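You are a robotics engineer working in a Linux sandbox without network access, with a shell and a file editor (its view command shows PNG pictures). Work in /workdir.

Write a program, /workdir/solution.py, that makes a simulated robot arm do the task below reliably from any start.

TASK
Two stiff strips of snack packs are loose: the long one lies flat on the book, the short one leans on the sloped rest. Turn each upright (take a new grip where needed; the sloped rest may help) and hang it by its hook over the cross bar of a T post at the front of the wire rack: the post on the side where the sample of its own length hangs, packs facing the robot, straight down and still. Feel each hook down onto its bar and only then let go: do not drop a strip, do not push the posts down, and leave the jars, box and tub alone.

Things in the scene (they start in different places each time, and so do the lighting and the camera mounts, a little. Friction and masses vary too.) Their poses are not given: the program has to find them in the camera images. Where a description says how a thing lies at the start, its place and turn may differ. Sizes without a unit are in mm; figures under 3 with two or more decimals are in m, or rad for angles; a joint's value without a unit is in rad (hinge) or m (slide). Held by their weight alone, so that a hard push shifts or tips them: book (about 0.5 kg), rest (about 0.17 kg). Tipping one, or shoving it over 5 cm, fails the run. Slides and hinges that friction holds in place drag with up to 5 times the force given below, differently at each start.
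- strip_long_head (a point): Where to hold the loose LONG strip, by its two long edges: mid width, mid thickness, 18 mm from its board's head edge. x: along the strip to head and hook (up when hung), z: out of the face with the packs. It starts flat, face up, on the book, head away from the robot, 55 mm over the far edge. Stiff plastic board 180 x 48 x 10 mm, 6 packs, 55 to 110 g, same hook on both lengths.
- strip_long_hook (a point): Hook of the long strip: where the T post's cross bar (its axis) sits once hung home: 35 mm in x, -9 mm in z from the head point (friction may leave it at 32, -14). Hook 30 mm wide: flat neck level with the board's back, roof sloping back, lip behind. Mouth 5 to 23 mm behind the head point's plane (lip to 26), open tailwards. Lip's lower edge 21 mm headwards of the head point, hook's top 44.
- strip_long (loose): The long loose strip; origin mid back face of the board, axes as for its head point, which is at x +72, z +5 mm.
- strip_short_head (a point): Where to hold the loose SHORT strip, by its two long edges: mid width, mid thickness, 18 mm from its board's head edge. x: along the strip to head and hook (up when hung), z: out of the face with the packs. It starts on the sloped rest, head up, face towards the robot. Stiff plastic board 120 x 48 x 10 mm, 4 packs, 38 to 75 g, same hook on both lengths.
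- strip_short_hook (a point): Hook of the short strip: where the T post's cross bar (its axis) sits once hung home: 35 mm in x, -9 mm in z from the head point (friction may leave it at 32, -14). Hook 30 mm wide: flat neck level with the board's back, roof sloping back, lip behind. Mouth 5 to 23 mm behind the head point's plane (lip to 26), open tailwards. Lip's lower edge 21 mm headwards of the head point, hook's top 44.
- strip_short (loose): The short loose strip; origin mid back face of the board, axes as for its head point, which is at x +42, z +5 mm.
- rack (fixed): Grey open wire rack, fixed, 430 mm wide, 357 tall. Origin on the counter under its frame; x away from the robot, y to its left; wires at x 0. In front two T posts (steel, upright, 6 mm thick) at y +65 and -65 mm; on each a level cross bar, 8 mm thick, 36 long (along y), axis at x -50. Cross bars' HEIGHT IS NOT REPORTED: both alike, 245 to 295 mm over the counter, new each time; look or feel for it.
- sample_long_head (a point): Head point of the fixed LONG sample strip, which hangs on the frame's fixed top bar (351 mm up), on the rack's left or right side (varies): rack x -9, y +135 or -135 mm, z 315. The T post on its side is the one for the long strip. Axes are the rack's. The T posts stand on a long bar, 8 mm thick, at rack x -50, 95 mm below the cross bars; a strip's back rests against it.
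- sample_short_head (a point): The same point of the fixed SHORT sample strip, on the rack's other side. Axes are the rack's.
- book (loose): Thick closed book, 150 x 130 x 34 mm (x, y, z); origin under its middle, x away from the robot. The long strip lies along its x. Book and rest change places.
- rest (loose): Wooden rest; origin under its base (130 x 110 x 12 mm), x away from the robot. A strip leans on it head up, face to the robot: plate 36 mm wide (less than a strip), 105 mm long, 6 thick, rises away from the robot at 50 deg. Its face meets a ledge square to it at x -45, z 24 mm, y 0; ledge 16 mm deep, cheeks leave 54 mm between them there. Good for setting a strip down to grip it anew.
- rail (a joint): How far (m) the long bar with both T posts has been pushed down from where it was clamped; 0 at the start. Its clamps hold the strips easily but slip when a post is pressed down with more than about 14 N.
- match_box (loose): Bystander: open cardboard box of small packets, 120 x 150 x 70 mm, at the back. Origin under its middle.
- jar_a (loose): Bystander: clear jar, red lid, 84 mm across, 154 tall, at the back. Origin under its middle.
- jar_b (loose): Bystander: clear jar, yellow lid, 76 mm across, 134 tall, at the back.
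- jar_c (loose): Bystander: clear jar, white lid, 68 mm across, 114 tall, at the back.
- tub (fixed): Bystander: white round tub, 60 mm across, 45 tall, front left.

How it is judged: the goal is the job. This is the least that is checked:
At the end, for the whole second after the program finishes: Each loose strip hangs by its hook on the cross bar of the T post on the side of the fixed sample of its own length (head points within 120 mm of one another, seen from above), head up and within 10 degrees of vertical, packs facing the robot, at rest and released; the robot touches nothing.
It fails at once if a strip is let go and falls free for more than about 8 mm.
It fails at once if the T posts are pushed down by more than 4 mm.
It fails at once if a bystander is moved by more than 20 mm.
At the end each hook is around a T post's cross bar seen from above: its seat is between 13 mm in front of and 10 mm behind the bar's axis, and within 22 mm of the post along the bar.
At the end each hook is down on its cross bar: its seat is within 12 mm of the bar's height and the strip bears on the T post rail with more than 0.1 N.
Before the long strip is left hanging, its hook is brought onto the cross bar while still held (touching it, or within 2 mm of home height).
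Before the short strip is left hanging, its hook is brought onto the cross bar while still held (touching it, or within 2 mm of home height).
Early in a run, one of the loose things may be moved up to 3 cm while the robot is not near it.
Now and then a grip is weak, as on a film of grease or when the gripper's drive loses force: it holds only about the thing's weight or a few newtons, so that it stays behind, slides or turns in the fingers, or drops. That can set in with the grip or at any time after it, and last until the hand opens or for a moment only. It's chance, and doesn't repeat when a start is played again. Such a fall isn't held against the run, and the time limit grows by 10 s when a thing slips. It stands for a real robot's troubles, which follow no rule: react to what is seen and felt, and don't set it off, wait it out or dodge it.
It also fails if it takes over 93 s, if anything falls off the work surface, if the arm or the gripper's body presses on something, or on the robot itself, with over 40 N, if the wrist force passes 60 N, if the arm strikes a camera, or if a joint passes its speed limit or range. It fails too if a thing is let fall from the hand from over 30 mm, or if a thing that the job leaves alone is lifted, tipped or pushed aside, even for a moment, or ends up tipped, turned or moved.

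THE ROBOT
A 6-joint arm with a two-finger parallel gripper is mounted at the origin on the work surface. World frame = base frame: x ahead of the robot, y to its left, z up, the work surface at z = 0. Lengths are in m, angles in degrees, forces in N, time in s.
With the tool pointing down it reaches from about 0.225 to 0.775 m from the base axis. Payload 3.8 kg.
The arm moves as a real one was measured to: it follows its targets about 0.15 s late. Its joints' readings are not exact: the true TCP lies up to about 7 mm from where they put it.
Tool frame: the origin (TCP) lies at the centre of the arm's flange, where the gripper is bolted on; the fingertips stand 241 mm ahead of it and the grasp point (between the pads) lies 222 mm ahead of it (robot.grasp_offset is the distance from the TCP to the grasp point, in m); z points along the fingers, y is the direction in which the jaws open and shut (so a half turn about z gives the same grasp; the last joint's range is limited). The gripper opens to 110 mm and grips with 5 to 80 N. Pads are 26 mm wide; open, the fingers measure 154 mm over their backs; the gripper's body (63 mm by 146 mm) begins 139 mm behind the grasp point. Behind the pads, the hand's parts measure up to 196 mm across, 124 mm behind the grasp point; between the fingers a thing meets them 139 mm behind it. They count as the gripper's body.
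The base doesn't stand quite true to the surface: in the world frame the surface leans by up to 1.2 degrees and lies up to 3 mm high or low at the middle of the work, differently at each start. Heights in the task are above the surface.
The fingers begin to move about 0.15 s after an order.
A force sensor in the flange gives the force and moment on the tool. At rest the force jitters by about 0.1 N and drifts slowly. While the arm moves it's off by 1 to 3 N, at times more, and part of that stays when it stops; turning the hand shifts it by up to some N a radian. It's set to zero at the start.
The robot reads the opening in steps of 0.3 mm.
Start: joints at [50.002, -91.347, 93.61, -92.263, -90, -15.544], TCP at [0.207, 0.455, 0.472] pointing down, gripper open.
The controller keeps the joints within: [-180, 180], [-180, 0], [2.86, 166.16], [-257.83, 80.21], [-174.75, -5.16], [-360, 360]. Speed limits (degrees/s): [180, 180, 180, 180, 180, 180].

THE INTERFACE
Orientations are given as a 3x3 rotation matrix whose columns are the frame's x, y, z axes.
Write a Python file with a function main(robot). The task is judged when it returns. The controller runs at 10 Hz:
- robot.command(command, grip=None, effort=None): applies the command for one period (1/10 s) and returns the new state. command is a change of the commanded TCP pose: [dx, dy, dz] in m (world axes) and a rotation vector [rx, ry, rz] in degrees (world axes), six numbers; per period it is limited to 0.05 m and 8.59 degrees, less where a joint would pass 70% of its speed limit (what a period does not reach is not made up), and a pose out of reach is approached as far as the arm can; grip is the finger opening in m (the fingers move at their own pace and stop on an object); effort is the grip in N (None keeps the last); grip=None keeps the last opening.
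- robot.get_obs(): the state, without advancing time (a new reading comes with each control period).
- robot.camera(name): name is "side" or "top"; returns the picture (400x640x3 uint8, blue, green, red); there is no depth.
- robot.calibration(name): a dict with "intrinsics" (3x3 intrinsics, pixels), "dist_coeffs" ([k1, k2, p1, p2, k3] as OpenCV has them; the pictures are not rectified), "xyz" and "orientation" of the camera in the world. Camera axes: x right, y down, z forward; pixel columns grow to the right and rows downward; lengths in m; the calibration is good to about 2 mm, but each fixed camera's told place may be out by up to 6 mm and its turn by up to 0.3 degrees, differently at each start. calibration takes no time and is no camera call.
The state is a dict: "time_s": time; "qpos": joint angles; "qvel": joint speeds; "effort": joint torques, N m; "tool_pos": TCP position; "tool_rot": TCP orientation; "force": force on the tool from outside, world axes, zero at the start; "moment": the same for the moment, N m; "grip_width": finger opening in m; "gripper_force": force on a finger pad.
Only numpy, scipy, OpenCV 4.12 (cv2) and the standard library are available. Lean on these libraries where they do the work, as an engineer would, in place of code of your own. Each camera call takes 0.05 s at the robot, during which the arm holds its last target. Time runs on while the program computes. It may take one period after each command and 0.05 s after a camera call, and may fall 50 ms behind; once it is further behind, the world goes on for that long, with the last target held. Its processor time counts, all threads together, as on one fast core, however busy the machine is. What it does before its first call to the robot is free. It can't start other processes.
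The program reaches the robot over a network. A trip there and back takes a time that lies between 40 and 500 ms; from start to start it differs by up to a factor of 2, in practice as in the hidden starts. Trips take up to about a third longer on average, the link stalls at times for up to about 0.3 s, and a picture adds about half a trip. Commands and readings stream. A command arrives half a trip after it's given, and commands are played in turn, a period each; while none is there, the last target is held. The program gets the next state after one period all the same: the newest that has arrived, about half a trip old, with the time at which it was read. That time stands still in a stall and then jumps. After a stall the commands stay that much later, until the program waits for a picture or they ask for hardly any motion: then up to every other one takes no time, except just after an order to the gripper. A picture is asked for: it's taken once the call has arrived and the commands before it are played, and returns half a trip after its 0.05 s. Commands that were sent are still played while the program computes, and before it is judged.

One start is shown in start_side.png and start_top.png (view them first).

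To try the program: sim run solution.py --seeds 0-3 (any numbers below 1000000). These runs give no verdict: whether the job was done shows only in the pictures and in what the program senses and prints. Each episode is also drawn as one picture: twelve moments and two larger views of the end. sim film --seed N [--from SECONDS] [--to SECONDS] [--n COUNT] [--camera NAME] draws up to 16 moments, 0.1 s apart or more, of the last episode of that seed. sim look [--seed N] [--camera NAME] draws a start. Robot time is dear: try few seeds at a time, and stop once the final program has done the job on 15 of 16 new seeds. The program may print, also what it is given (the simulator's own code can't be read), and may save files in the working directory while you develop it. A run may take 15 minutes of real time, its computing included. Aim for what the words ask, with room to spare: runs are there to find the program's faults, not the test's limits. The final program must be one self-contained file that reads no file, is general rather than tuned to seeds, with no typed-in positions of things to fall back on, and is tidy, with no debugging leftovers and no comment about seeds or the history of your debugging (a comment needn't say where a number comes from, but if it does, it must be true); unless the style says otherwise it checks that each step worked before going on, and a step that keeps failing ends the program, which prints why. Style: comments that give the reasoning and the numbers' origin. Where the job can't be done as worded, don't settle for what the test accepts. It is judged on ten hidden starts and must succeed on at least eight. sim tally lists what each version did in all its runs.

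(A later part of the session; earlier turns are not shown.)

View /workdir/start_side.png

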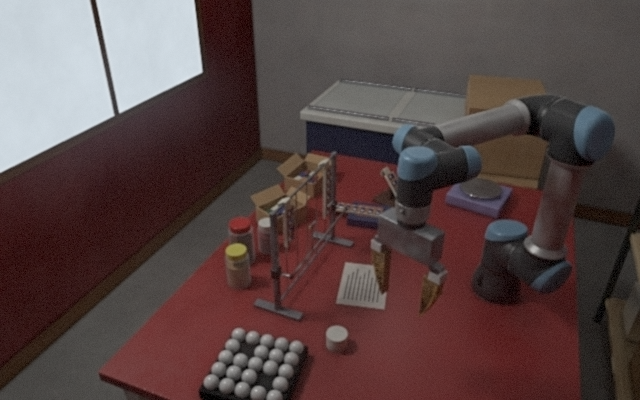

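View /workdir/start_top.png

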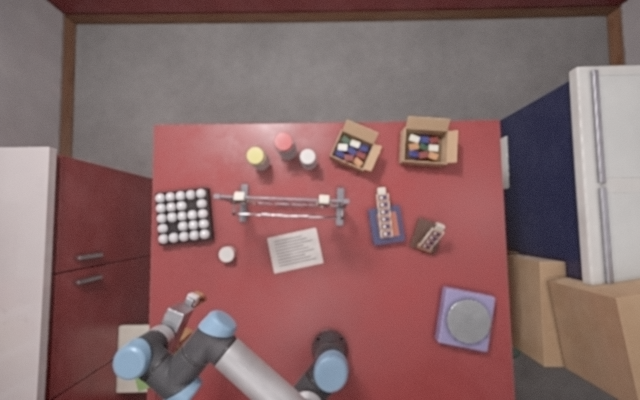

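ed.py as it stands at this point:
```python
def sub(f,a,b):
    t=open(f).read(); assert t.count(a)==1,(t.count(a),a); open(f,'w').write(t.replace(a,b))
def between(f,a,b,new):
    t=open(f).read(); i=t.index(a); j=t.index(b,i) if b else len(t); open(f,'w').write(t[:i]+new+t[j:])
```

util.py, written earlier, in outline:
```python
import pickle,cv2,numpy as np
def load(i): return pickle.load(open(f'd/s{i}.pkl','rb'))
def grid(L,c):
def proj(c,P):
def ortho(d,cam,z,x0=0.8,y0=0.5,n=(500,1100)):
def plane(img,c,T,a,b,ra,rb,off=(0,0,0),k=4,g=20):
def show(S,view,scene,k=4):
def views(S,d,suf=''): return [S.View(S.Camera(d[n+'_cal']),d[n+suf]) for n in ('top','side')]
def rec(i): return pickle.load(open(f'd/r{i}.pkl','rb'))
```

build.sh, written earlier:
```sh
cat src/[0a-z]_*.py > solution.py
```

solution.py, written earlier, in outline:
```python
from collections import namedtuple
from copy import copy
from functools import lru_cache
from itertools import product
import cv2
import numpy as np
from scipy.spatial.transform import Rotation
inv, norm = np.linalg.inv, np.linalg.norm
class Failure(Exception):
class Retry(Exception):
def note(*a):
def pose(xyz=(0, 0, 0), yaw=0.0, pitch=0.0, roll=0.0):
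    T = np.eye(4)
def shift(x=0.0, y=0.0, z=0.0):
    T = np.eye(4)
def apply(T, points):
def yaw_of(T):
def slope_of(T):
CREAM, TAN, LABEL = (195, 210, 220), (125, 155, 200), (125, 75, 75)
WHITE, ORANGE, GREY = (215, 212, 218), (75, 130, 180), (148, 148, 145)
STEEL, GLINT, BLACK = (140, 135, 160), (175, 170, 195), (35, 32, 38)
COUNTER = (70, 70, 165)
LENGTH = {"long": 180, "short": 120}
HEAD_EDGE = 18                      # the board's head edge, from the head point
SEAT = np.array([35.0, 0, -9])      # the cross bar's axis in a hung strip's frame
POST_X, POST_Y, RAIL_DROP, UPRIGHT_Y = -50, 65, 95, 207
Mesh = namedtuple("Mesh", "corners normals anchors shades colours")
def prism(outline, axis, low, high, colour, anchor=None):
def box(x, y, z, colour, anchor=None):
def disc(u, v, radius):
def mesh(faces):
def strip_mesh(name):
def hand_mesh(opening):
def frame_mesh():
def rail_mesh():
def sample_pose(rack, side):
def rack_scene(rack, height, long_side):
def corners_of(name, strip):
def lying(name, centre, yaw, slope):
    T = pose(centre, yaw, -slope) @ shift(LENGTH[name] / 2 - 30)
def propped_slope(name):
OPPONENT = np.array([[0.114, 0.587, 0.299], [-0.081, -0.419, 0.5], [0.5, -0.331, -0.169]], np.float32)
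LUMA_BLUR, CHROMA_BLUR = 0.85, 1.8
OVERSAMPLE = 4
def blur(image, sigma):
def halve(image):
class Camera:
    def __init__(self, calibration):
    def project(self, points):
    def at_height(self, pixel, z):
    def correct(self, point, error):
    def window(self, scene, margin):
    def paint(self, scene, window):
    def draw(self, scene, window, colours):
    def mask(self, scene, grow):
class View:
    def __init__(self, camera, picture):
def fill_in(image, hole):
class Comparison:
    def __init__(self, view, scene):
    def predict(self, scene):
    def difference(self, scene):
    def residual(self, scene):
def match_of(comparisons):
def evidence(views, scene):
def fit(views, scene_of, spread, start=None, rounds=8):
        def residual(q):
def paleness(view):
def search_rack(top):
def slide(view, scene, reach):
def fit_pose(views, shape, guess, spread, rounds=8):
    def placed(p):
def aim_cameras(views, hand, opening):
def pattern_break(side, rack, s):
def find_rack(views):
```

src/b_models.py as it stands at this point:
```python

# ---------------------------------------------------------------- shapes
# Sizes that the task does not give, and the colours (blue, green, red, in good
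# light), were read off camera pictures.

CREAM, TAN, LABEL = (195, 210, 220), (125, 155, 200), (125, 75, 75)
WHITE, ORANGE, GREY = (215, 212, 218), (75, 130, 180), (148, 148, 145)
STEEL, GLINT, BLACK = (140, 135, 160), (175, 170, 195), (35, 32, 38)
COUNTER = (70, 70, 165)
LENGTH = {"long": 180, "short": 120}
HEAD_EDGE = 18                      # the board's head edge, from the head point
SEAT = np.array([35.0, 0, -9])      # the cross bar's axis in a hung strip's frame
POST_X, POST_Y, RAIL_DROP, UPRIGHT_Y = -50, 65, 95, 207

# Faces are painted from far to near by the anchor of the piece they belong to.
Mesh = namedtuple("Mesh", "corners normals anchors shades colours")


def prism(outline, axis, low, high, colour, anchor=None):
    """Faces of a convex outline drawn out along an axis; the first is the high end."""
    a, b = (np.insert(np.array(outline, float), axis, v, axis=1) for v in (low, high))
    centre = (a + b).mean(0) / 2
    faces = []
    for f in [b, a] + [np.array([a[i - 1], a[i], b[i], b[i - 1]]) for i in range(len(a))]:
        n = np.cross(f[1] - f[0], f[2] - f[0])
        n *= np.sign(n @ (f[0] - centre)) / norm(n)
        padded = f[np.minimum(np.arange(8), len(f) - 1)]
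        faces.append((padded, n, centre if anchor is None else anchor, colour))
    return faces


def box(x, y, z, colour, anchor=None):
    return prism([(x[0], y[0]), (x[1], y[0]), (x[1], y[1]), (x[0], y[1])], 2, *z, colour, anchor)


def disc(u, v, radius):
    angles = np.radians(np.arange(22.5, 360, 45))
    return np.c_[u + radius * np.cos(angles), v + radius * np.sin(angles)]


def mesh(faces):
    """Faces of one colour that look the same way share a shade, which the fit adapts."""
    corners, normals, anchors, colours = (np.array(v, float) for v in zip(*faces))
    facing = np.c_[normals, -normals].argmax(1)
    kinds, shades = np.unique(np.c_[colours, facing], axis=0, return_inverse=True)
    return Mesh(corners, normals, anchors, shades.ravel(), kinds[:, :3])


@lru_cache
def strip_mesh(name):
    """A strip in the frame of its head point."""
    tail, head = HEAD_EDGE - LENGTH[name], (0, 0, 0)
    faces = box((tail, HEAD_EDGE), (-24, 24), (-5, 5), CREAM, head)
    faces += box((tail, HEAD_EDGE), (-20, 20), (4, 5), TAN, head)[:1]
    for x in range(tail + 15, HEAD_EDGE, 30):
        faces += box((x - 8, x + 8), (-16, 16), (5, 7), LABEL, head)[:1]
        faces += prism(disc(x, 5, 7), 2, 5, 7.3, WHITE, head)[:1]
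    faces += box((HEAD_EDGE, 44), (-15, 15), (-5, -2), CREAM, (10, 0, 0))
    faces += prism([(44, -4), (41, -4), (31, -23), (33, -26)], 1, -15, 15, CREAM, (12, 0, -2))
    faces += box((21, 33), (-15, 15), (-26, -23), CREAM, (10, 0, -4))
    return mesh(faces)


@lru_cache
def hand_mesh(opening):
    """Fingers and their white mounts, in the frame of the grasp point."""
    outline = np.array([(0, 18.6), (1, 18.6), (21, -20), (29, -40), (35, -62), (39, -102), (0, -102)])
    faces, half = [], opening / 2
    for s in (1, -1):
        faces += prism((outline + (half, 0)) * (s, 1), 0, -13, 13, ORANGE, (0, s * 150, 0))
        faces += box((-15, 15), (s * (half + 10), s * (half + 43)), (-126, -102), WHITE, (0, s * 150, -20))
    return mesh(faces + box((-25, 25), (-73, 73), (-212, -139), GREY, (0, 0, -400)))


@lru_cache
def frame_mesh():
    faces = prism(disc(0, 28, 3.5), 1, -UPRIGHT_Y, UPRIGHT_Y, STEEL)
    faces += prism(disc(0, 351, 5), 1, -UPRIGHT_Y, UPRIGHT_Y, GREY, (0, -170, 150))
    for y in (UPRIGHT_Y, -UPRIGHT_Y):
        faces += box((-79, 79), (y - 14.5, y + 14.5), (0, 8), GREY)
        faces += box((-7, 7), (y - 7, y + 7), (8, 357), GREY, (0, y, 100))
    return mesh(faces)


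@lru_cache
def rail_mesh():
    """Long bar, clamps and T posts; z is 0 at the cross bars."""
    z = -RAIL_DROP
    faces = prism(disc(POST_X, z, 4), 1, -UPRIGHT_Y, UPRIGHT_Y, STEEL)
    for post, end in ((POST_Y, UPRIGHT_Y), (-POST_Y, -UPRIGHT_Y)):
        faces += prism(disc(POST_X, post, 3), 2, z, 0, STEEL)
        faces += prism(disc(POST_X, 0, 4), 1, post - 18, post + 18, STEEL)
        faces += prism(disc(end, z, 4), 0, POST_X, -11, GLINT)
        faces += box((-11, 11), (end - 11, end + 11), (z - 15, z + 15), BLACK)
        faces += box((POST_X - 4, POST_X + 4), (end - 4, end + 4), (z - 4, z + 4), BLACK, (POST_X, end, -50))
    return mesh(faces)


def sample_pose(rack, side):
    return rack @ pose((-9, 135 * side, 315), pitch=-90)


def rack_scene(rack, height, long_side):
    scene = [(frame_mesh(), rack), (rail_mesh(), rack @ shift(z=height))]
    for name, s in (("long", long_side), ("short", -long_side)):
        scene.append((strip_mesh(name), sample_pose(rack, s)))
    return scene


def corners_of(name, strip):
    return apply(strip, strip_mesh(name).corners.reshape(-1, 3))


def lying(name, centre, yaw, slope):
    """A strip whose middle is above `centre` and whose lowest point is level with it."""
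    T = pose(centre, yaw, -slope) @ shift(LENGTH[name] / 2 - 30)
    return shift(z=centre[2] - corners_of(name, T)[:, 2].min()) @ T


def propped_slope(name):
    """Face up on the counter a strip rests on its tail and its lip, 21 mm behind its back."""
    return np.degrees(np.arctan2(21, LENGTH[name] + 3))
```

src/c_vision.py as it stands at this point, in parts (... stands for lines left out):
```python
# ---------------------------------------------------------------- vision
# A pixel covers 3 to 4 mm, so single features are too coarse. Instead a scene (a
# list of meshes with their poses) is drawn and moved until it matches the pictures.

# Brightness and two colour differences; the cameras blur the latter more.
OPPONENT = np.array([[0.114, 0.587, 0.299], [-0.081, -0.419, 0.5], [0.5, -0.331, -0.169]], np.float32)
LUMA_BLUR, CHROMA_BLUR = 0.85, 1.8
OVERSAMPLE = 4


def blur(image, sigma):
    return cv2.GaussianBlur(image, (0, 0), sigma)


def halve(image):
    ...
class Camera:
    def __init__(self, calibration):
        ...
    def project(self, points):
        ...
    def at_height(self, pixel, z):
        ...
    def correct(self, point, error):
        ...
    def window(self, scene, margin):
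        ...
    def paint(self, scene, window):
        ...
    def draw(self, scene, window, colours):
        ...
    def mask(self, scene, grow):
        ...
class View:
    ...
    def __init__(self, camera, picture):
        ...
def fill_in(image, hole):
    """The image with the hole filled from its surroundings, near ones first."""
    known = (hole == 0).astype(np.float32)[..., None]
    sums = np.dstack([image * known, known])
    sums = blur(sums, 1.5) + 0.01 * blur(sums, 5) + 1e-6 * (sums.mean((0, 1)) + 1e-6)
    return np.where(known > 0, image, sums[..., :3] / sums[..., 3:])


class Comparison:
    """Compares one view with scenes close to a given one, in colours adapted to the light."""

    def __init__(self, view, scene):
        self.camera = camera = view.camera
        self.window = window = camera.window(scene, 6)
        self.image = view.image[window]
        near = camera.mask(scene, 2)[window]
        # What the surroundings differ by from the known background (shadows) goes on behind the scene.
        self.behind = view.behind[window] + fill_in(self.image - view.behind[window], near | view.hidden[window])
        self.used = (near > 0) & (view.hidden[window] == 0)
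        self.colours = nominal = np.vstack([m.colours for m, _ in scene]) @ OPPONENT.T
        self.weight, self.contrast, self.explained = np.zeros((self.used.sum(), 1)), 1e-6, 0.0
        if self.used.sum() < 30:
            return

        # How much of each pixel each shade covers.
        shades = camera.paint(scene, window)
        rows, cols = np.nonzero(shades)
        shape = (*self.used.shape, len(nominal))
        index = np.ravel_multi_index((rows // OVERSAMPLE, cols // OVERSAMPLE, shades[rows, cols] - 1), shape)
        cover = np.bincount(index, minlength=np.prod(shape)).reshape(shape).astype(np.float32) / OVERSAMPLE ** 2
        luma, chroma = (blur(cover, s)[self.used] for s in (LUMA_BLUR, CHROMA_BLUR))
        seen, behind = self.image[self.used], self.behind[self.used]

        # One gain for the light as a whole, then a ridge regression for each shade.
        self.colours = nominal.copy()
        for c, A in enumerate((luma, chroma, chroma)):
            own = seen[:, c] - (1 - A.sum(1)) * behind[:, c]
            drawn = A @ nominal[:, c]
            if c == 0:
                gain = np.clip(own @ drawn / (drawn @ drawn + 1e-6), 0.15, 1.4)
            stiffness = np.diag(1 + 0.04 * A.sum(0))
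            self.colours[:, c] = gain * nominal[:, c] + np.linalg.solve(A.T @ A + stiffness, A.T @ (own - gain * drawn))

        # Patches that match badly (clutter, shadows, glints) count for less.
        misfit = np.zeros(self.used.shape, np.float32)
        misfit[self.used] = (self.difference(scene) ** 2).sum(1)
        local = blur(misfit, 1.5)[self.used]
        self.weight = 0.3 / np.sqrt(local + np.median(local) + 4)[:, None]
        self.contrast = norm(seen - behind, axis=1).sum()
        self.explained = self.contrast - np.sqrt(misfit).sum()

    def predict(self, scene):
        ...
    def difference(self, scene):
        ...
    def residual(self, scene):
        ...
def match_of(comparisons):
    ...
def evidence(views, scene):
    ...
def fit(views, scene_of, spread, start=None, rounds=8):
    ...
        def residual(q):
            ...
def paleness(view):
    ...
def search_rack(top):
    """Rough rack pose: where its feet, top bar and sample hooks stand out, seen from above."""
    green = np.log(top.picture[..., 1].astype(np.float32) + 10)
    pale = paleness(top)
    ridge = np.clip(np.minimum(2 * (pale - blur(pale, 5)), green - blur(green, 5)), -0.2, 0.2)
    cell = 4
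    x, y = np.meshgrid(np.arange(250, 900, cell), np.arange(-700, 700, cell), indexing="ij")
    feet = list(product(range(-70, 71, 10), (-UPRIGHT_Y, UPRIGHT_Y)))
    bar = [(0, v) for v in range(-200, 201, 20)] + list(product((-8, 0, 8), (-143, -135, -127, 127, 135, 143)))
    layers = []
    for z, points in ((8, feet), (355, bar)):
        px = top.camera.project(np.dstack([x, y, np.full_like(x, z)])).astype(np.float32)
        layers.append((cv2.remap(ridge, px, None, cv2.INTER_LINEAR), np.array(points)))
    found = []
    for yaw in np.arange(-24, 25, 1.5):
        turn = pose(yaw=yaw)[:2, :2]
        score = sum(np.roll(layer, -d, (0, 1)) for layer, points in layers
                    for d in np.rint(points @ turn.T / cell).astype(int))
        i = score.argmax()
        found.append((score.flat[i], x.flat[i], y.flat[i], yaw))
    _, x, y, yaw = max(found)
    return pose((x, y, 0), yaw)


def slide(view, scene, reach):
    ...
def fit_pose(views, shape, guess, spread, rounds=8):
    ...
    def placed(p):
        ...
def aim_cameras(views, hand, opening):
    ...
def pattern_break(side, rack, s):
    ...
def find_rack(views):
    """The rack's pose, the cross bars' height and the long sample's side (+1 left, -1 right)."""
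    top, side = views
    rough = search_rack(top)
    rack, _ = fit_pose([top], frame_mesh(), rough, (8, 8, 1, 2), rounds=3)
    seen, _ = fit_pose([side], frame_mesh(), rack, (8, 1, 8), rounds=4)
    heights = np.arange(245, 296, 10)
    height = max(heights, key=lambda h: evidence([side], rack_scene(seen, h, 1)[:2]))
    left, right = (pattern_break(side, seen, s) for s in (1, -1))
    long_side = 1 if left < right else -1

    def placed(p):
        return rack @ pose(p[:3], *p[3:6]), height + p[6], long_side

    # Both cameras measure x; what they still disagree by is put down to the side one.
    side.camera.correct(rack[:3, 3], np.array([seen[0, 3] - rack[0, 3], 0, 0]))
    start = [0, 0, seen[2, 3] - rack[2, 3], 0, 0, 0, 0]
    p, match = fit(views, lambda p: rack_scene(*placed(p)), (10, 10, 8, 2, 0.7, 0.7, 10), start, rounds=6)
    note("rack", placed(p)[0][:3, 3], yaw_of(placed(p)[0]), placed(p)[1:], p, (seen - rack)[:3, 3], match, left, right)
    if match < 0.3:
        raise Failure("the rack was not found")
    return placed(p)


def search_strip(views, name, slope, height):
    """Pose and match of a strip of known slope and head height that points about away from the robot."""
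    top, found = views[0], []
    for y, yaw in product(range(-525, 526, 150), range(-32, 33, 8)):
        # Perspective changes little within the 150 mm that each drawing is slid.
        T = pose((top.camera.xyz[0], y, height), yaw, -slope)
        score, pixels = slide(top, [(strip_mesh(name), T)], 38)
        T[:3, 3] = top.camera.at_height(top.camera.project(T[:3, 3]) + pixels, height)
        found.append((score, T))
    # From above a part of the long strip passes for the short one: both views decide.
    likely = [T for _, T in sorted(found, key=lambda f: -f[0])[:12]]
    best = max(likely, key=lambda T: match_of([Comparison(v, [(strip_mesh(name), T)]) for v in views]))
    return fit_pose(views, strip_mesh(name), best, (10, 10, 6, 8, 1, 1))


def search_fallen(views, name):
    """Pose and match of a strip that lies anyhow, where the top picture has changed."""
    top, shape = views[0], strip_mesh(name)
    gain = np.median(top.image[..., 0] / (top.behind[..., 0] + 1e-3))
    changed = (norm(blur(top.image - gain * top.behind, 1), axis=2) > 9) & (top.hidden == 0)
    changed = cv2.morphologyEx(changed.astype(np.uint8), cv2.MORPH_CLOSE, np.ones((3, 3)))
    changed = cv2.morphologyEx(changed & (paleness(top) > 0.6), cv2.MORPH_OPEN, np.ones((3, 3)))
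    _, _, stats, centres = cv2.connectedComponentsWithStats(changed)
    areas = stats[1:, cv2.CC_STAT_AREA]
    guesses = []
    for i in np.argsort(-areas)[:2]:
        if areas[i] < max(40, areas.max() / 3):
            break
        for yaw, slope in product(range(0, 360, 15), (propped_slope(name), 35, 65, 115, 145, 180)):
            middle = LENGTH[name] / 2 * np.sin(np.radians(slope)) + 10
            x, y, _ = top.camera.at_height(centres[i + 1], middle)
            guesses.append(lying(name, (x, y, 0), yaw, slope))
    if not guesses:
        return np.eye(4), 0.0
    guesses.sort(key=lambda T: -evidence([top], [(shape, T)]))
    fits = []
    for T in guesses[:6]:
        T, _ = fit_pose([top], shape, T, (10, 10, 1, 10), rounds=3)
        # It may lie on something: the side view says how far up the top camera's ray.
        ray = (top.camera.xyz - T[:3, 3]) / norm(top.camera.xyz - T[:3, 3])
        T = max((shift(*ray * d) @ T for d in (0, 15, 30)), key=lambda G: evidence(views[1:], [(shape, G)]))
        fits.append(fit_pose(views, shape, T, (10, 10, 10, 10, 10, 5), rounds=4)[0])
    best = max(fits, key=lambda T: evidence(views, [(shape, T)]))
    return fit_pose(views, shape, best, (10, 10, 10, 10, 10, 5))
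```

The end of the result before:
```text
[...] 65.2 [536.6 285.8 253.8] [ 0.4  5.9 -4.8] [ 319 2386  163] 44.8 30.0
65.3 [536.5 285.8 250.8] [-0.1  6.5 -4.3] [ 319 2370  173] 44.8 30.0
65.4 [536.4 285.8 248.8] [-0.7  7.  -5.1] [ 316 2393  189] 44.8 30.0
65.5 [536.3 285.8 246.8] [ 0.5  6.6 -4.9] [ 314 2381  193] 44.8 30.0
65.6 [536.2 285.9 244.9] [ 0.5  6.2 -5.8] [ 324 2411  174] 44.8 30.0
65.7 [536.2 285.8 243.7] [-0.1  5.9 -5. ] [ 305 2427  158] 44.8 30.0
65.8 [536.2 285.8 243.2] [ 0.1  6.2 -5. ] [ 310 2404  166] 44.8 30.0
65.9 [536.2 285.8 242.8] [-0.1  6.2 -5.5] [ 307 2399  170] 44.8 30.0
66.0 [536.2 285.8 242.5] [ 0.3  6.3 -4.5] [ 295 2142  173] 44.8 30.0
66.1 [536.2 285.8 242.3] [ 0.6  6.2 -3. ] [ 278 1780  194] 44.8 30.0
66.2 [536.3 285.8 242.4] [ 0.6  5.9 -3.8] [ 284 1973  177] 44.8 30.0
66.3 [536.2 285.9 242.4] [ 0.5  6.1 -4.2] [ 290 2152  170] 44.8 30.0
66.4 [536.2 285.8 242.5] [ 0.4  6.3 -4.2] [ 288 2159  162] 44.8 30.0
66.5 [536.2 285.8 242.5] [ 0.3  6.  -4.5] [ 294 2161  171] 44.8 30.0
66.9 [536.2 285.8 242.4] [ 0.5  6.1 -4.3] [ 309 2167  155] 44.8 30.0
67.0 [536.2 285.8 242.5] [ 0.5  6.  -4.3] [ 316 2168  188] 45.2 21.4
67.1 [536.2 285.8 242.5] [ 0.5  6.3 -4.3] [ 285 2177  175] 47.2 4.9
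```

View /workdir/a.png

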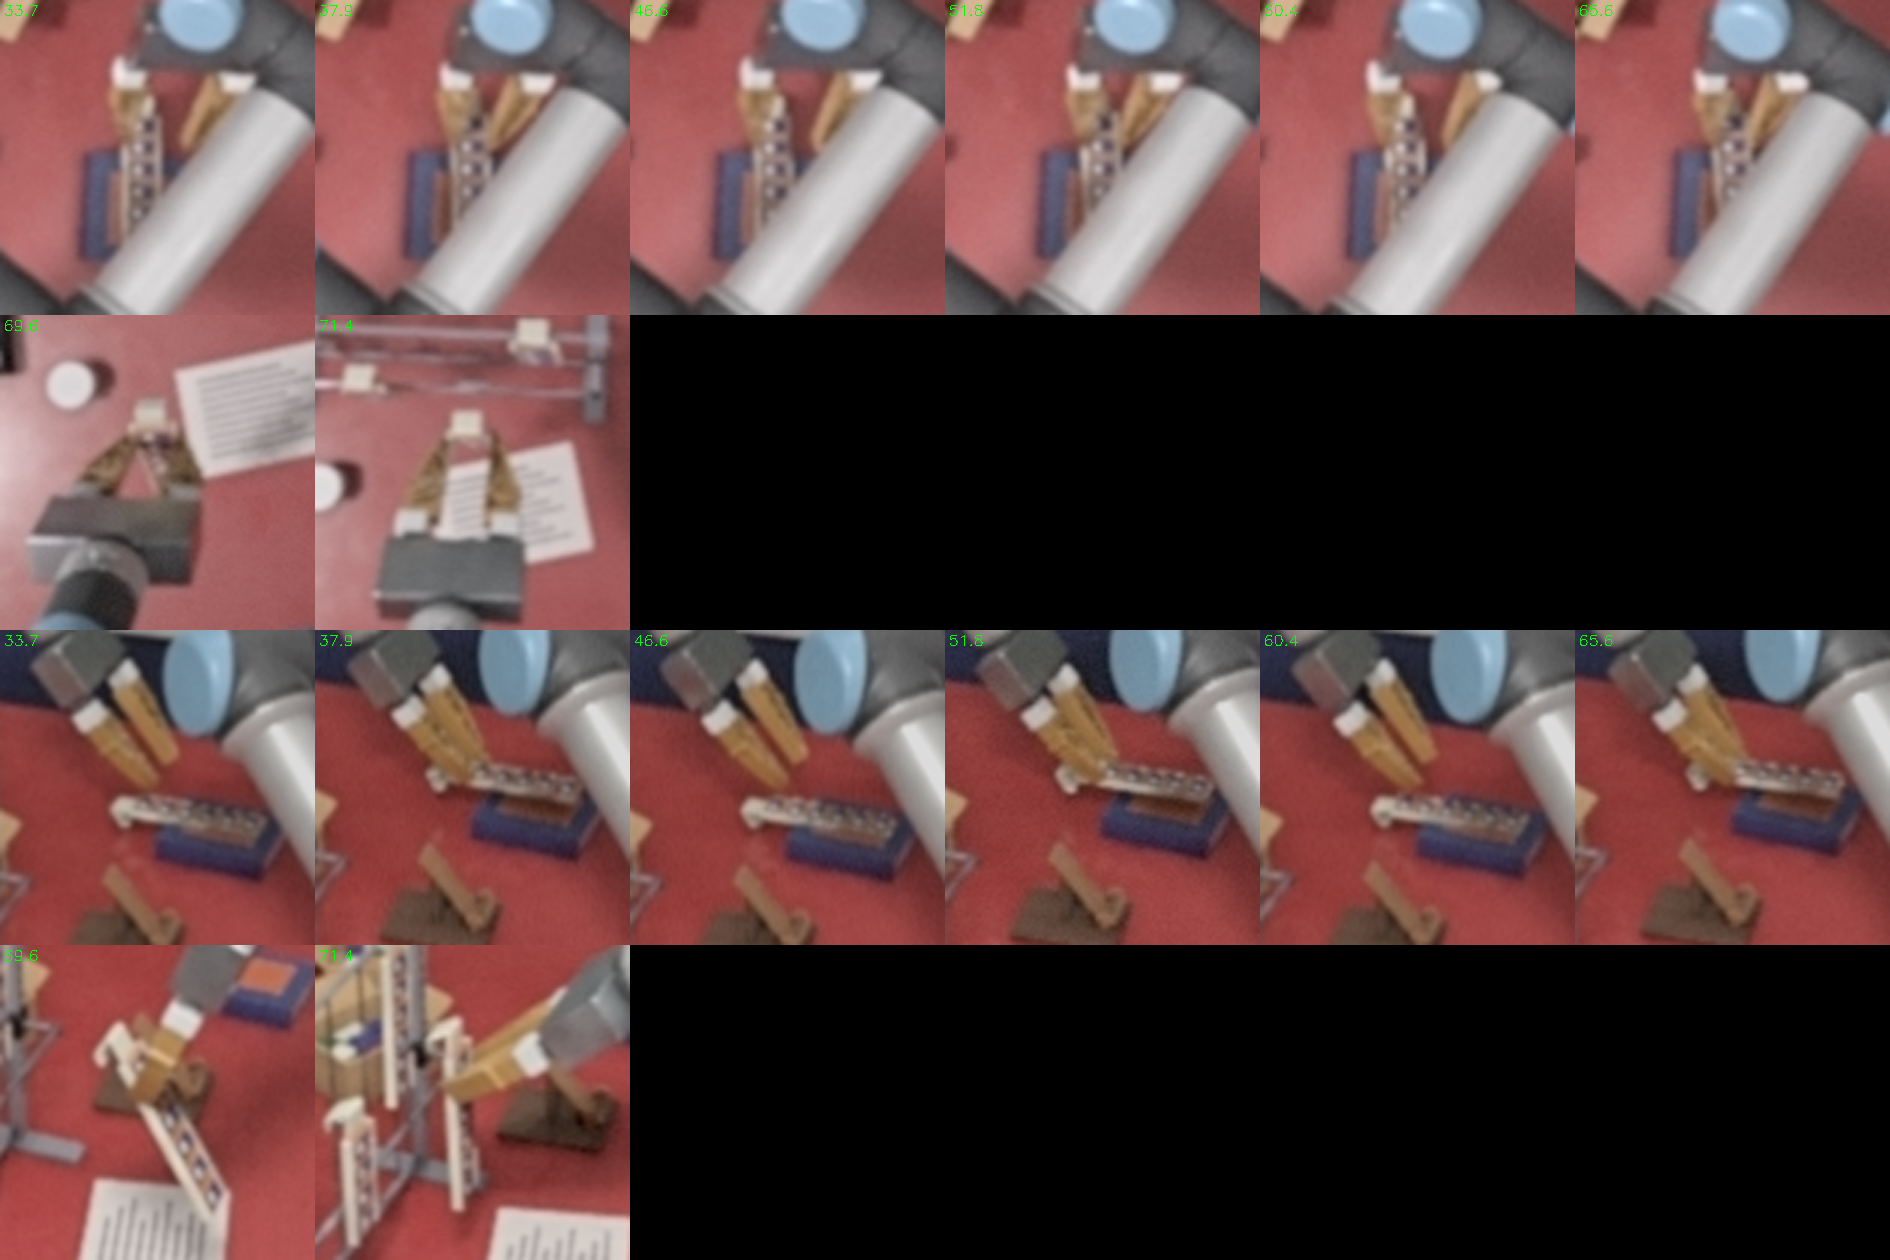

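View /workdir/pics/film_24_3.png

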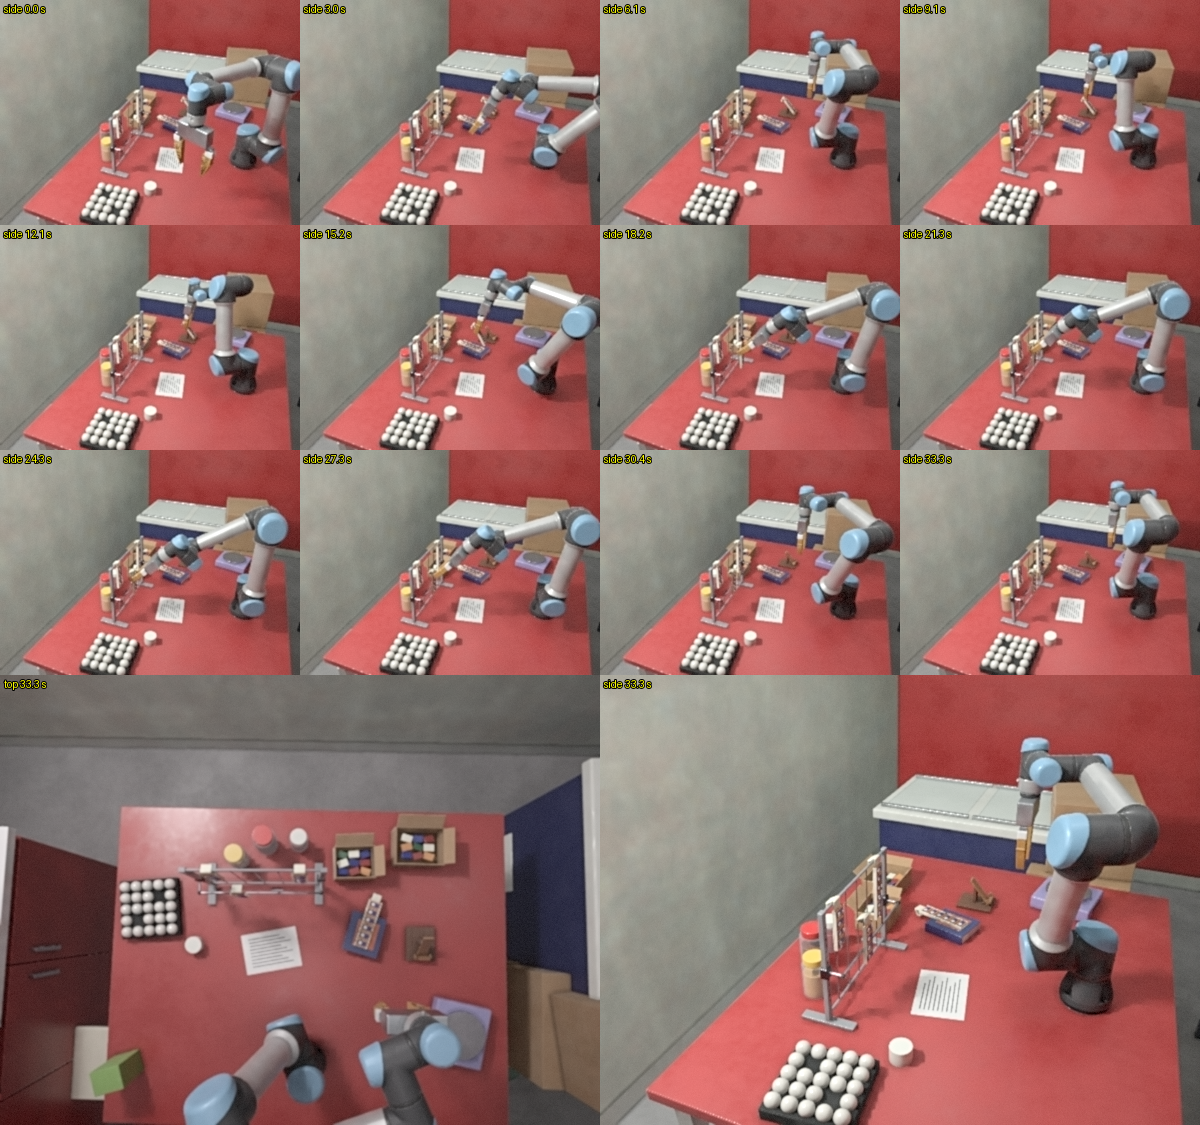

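```bash
cd /workdir; python3 - <<'E'
from ed import *
f='src/b_models.py'
sub(f,"shades colours\")","shades colours facings\")")
sub(f,"kinds[:, :3])","kinds[:, :3], kinds[:, 3].astype(int))")
f='src/c_vision.py'
between(f,"        # One gain for the light","        # Patches that",'''        # Three ridge regressions, each around the one before: a gain for the light as a
        # whole, a gain for each way that faces look, and a small change for each shade.
        own = seen - (1 - np.c_[luma.sum(1), chroma.sum(1), chroma.sum(1)]) * behind
        facings = np.concatenate([m.facings + 6 * i for i, (m, _) in enumerate(scene)])
        groups = np.eye(6 * len(scene))[facings]
        drawn = luma * nominal[:, 0] @ groups
        gain = np.clip(ridge(drawn.sum(1, keepdims=True), own[:, 0], np.ones(1), 0), 0.15, 1.4)
        gains = ridge(drawn / 200, own[:, 0] / 200, np.full(groups.shape[1], gain), FACING_STIFF)
        lit = nominal * np.maximum(gains, 0.4 * gain)[facings, None]
        self.colours = np.transpose([ridge(A, own[:, c], lit[:, c], SHADE_STIFF) for c, A in enumerate((luma, chroma, chroma))])

''')
sub(f,"class Comparison",'''FACING_STIFF, SHADE_STIFF = 0.04, 0.25


def ridge(A, b, prior, stiffness):
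    """Least squares held towards a prior, in proportion to each column's area in pixels."""
    return prior + np.linalg.solve(A.T @ A + np.diag(1 + stiffness * A.sum(0)), A.T @ (b - A @ prior))


class Comparison''')
sub(f,"    ridge = np.clip","    relief = np.clip"); sub(f,"cv2.remap(ridge","cv2.remap(relief")
between(f,"    # From above a part of the long","def search_fallen",'''    # From above a foot of the rack, or part of the other strip, may score well: both views decide.
    shape, fits = strip_mesh(name), []
    for _ in range(3):
        score, T = max(found, key=lambda f: f[0])
        found = [f for f in found if norm((f[1] - T)[:3, 3]) > 25]
        T, match = fit_pose(views, shape, ranged(views, shape, T, range(-20, 21, 5)), (10, 10, 8, 8, 1, 1))
        fits.append((score * match, T, match))
    note("cands", [f[0] for f in fits])
    return max(fits, key=lambda f: f[0])[1:]


''')
sub(f,"def search_strip",'''def ranged(views, shape, T, distances):
    """Moves a pose along the top camera's ray to where the side view shows the thing."""
    top, side = views
    ray = top.camera.xyz - T[:3, 3]
    return max((shift(*ray * d / norm(ray)) @ T for d in distances), key=lambda G: evidence([side], [(shape, G)]))


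def search_strip''')
between(f,"        # It may lie on something","        fits.append(fit_pose(views, shape, T, (10, 10, 10","        T = ranged(views, shape, T, range(-14, 36, 7))       # it may lie on something\n")
between(f,"    # Both cameras measure x","    p, match = fit(views, lambda p: rack_scene",'''    if SIDEFIX: side.camera.correct(rack[:3, 3], np.array([seen[0, 3] - rack[0, 3], 0, 0]))
    start = [0, 0, seen[2, 3] - rack[2, 3], 0, 0, 0, 0]
''')
sub(f,"OVERSAMPLE = 4","OVERSAMPLE = 4\nSIDEFIX = 0; RR = 6")
sub(f,"start, rounds=6)","start, rounds=RR)")
E
sh build.sh; for i in 2 3 4 5; do cp d/r$i.pkl d/r90$i.pkl; done; cat > rp.py <<'E'
from util import *; import solution as S,sys,time
from multiprocessing import Pool
class Fake:
    def __init__(s,r): s.r=r; s.k=0
    def calibration(s,n): return s.r['cal'][n]
    def get_obs(s): return s.r['obs'][0]
    def camera(s,n): return s.r['pics'][2*s.k+(n=='side')][1]
def setup(i):
    r=rec(i); F=Fake(r); J=S.Job(F)
    def at(k):
        F.k=k; J.arm.state=r['obs'][r['pics'][2*k][2]-1]; J.arm.target=J.arm.hand
        if np.linalg.norm(J.arm.target-S.PARK)<3: J.arm.target=S.PARK
    at(0); J.backgrounds=[v.image for v in J.look()]; at(1); sh,h=J.look(),J.arm.hand; at(2); V=J.look_from_park(); J.remember(V); S.aim_cameras(sh,h,J.arm.opening); J.layout=S.Layout(*S.find_rack(V))
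    return r,J,at,V
def one(i):
    r,J,at,V=setup(i); n=len(r['pics'])//2; out=[]; H=[]
    for k in range(n): at(k); H.append((J.arm.hand,J.arm.opening))
    name='short'; e=S.coordinates(J.layout.rack)
    for k in range(3,n-1):
        at(k)
        if J.arm.target is S.PARK: J.remember(J.look_from_park())
        if H[k+1][1]<50 and np.linalg.norm((H[k+1][0]-J.layout.post(name))[:2,3])<32 and H[k][0][2,3]-H[k+1][0][2,3]>12:
            J.grip=np.linalg.inv(J.layout.at_post(name,8,-60))@H[k][0]; J.grip[1,3]=0; J.grip[:3,:3]=S.grip_frame(S.slant_of(J.grip))[:3,:3]
            J.see_grip(name); at(k+1); a=J.layout.bar_in(name,J.held()); J.see_grip(name); b=J.layout.bar_in(name,J.held())
            out.append(np.r_[i,a,b,e[4],(e[5]+180)%360-180]); name='long'
    return out
if __name__=='__main__':
  S.note=lambda *a:0
  for cfg in sys.argv[2:]:
    exec(cfg,S.__dict__); print(cfg); print(np.array(sum(Pool(4).map(one,eval(sys.argv[1])),[])).round(1))
E
cat > t5.py <<'E'
from rp import *
L=[];M=[]
for i in (0,1,902,903,904,905):
    r,J,at,V=setup(i)
    if i in (903,904): M+=[np.hstack(show(S,v,J.layout.scene(),4)) for v in V]
    S.hide(V[1:],J.layout.scene())
    for n in('short','long'):
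        t=time.process_time();T,m=S.search_strip(V,n,*S.START[n]); print(i,n,T[:3,3],round(S.yaw_of(T),1),round(m,2),'over counter',(T[2,3]-J.layout.counter(T[:3,3])).round(1),round(time.process_time()-t,2))
cv2.imwrite('a.png',np.vstack([grid([m,np.zeros((1,1950,3))],1)[:len(m)] for m in M]))
E
export OMP_NUM_THREADS=1; python3 t5.py;  python3 rp.py 902,903,904,905 SIDEFIX=1 SIDEFIX=0 RR=14
```

View /workdir/a.png

```text
    aim [1.97 2.11 0.05] 0.65
    aim [-1.49  0.31 -0.99] 0.73
    rack [611.9  163.49  -2.72] -6.66 [272.99  -1.  ] [-2.14 -3.15 -2.29  0.25  0.35  0.74 -2.01] [-3.96 -2.4  -2.14] 0.67 0.35 0.1
    cands [0.71 0.43 0.22]
0 short [ 492.635 -142.396   99.061] 6.8 0.79 over counter 105.4 0.92
    cands [0.67 0.07 0.01]
0 long [ 621.134 -308.845   28.709] -2.3 0.77 over counter 37.9 1.04
    aim [-6.15  7.72  2.06] 0.63
    aim [-1.39 -2.34  3.25] 0.65
    rack [606.62 243.52  -4.57] 6.3 [283.37   1.  ] [-4.18 -1.74 -4.26  0.16  0.98  0.22 -1.63] [-2.84 -2.36 -3.84] 0.67 0.08 0.33
    cands [0.67 0.42 0.23]
1 short [ 462.81  -387.919  103.375] 6.2 0.75 over counter 106.6 0.96
    cands [0.63 0.07 0.16]
1 long [ 591.098 -203.538   33.012] -3.4 0.78 over counter 38.1 1.0
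    aim [ 2.94  1.7  -0.17] 0.65
    aim [11.21  2.26  0.41] 0.72
    rack [566.54 193.03  -3.41] -5.59 [251.64  -1.  ] [-0.51 -3.02 -3.45  0.23 -0.14  1.13 -3.36] [-4.65 -0.92 -0.82] 0.6 0.22 0.14
    cands [ 0.64  0.45 -0.11]
902 short [ 465.996 -195.839   96.772] -2.2 0.7 over counter 108.2 0.96
    cands [ 0.69  0.13 -0.02]
902 long [ 541.76  -432.408   23.321] -14.8 0.78 over counter 39.0 1.15
    aim [-0.48 -1.68 -0.19] 0.62
    aim [ 1.01 -4.59  7.94] 0.73
    rack [656.84 167.1   -6.14] 1.11 [267.53  -1.  ] [ 5.72 -1.13 -4.85 -0.11 -1.01  0.33  2.53] [ 0.71 -0.92 -4.54] 0.61 0.37 0.08
    cands [0.39 0.6  0.09]
903 short [ 457.224 -426.578   94.494] -0.3 0.73 over counter 107.7 0.91
    cands [ 0.57 -0.02  0.31]
903 long [ 578.068 -245.777   27.931] -18.7 0.72 over counter 37.9 1.09
    aim [-4.52  0.8   0.8 ] 0.66
    aim [ 1.33  0.83 -0.86] 0.66
    rack [591.53 214.23  -4.27] -5.84 [281.85   1.  ] [-3.14 -0.29 -4.27  0.31  0.78 -0.23 -3.15] [-0.25 -1.51 -5.27] 0.66 0.08 0.35
    cands [0.48 0.58 0.19]
904 short [ 463.198 -314.499  102.915] -5.6 0.69 over counter 104.0 0.9
    cands [ 0.55  0.08 -0.  ]
904 long [ 577.99  -134.723   34.417] 2.2 0.71 over counter 37.6 1.04
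    aim [-1.47  1.01  0.37] 0.67
    aim [ 1.26 -2.47  4.17] 0.73
    rack [615.39 220.28  -3.25] -3.0 [263.65  -1.  ] [ 0.56 -0.36 -3.02  0.4   0.02  1.02 -1.35] [-2.33 -0.58  0.2 ] 0.64 0.4 0.07
    cands [0.73 0.46 0.21]
905 short [ 501.179 -138.837   92.722] 0.3 0.81 over counter 102.4 0.97
    cands [0.63 0.05 0.24]
905 long [ 536.87  -420.484   20.299] -1.7 0.78 over counter 35.0 0.96
SIDEFIX=1
[[902.   34.1   0.6 -11.4  33.8   0.9 -10.3   0.9  -0.3]
 [902.   33.5   0.4 -11.3  35.    0.2 -10.1   0.9  -0.3]
 [903.   30.3   0.7 -15.1  29.3   1.  -16.    0.3  -1. ]
 [904.   29.8  -0.  -11.3  29.3   1.4 -10.2  -0.3   0.7]
 [904.   29.5   0.6 -11.9  30.5   1.1 -10.8  -0.3   0.7]
 [905.   33.4   1.3 -11.5  32.7   0.1 -11.7   1.   -0.1]
 [905.   32.6   0.5 -11.4  32.6   0.4 -10.8   1.   -0.1]]
SIDEFIX=0
[[902.   31.1  -3.5 -14.3  30.3  -2.6 -13.3   1.1  -0.1]
 [902.   30.2  -2.6 -13.4  31.8  -2.6 -11.8   1.1  -0.1]
 [903.   29.1   1.2 -15.3  29.    1.3 -15.9   0.3  -1. ]
 [904.   29.6  -0.1 -11.5  29.4   0.4 -10.2  -0.2   0.8]
 [904.   29.7   0.4 -11.7  30.3   0.8 -10.7  -0.2   0.8]
 [905.   33.5   0.7 -11.8  32.6   0.  -11.9   1.    0. ]
 [905.   32.4   0.2 -11.6  32.4   0.2 -10.9   1.    0. ]]
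RR=14
[[902.   30.6  -3.9 -14.3  30.4  -3.  -13.1   1.1  -0.1]
 [902.   29.7  -3.5 -13.9  31.6  -3.8 -12.    1.1  -0.1]
 [903.   29.1   1.2 -15.3  29.    1.3 -15.9   0.3  -1. ]
 [904.   29.4   0.3 -11.6  28.6   1.1 -10.   -0.2   0.8]
 [904.   29.    0.3 -11.6  29.9   0.7 -10.6  -0.2   0.8]
 [905.   33.5   0.7 -11.8  32.6   0.  -11.9   1.    0. ]
 [905.   32.4   0.2 -11.6  32.4   0.2 -10.9   1.    0. ]]
```

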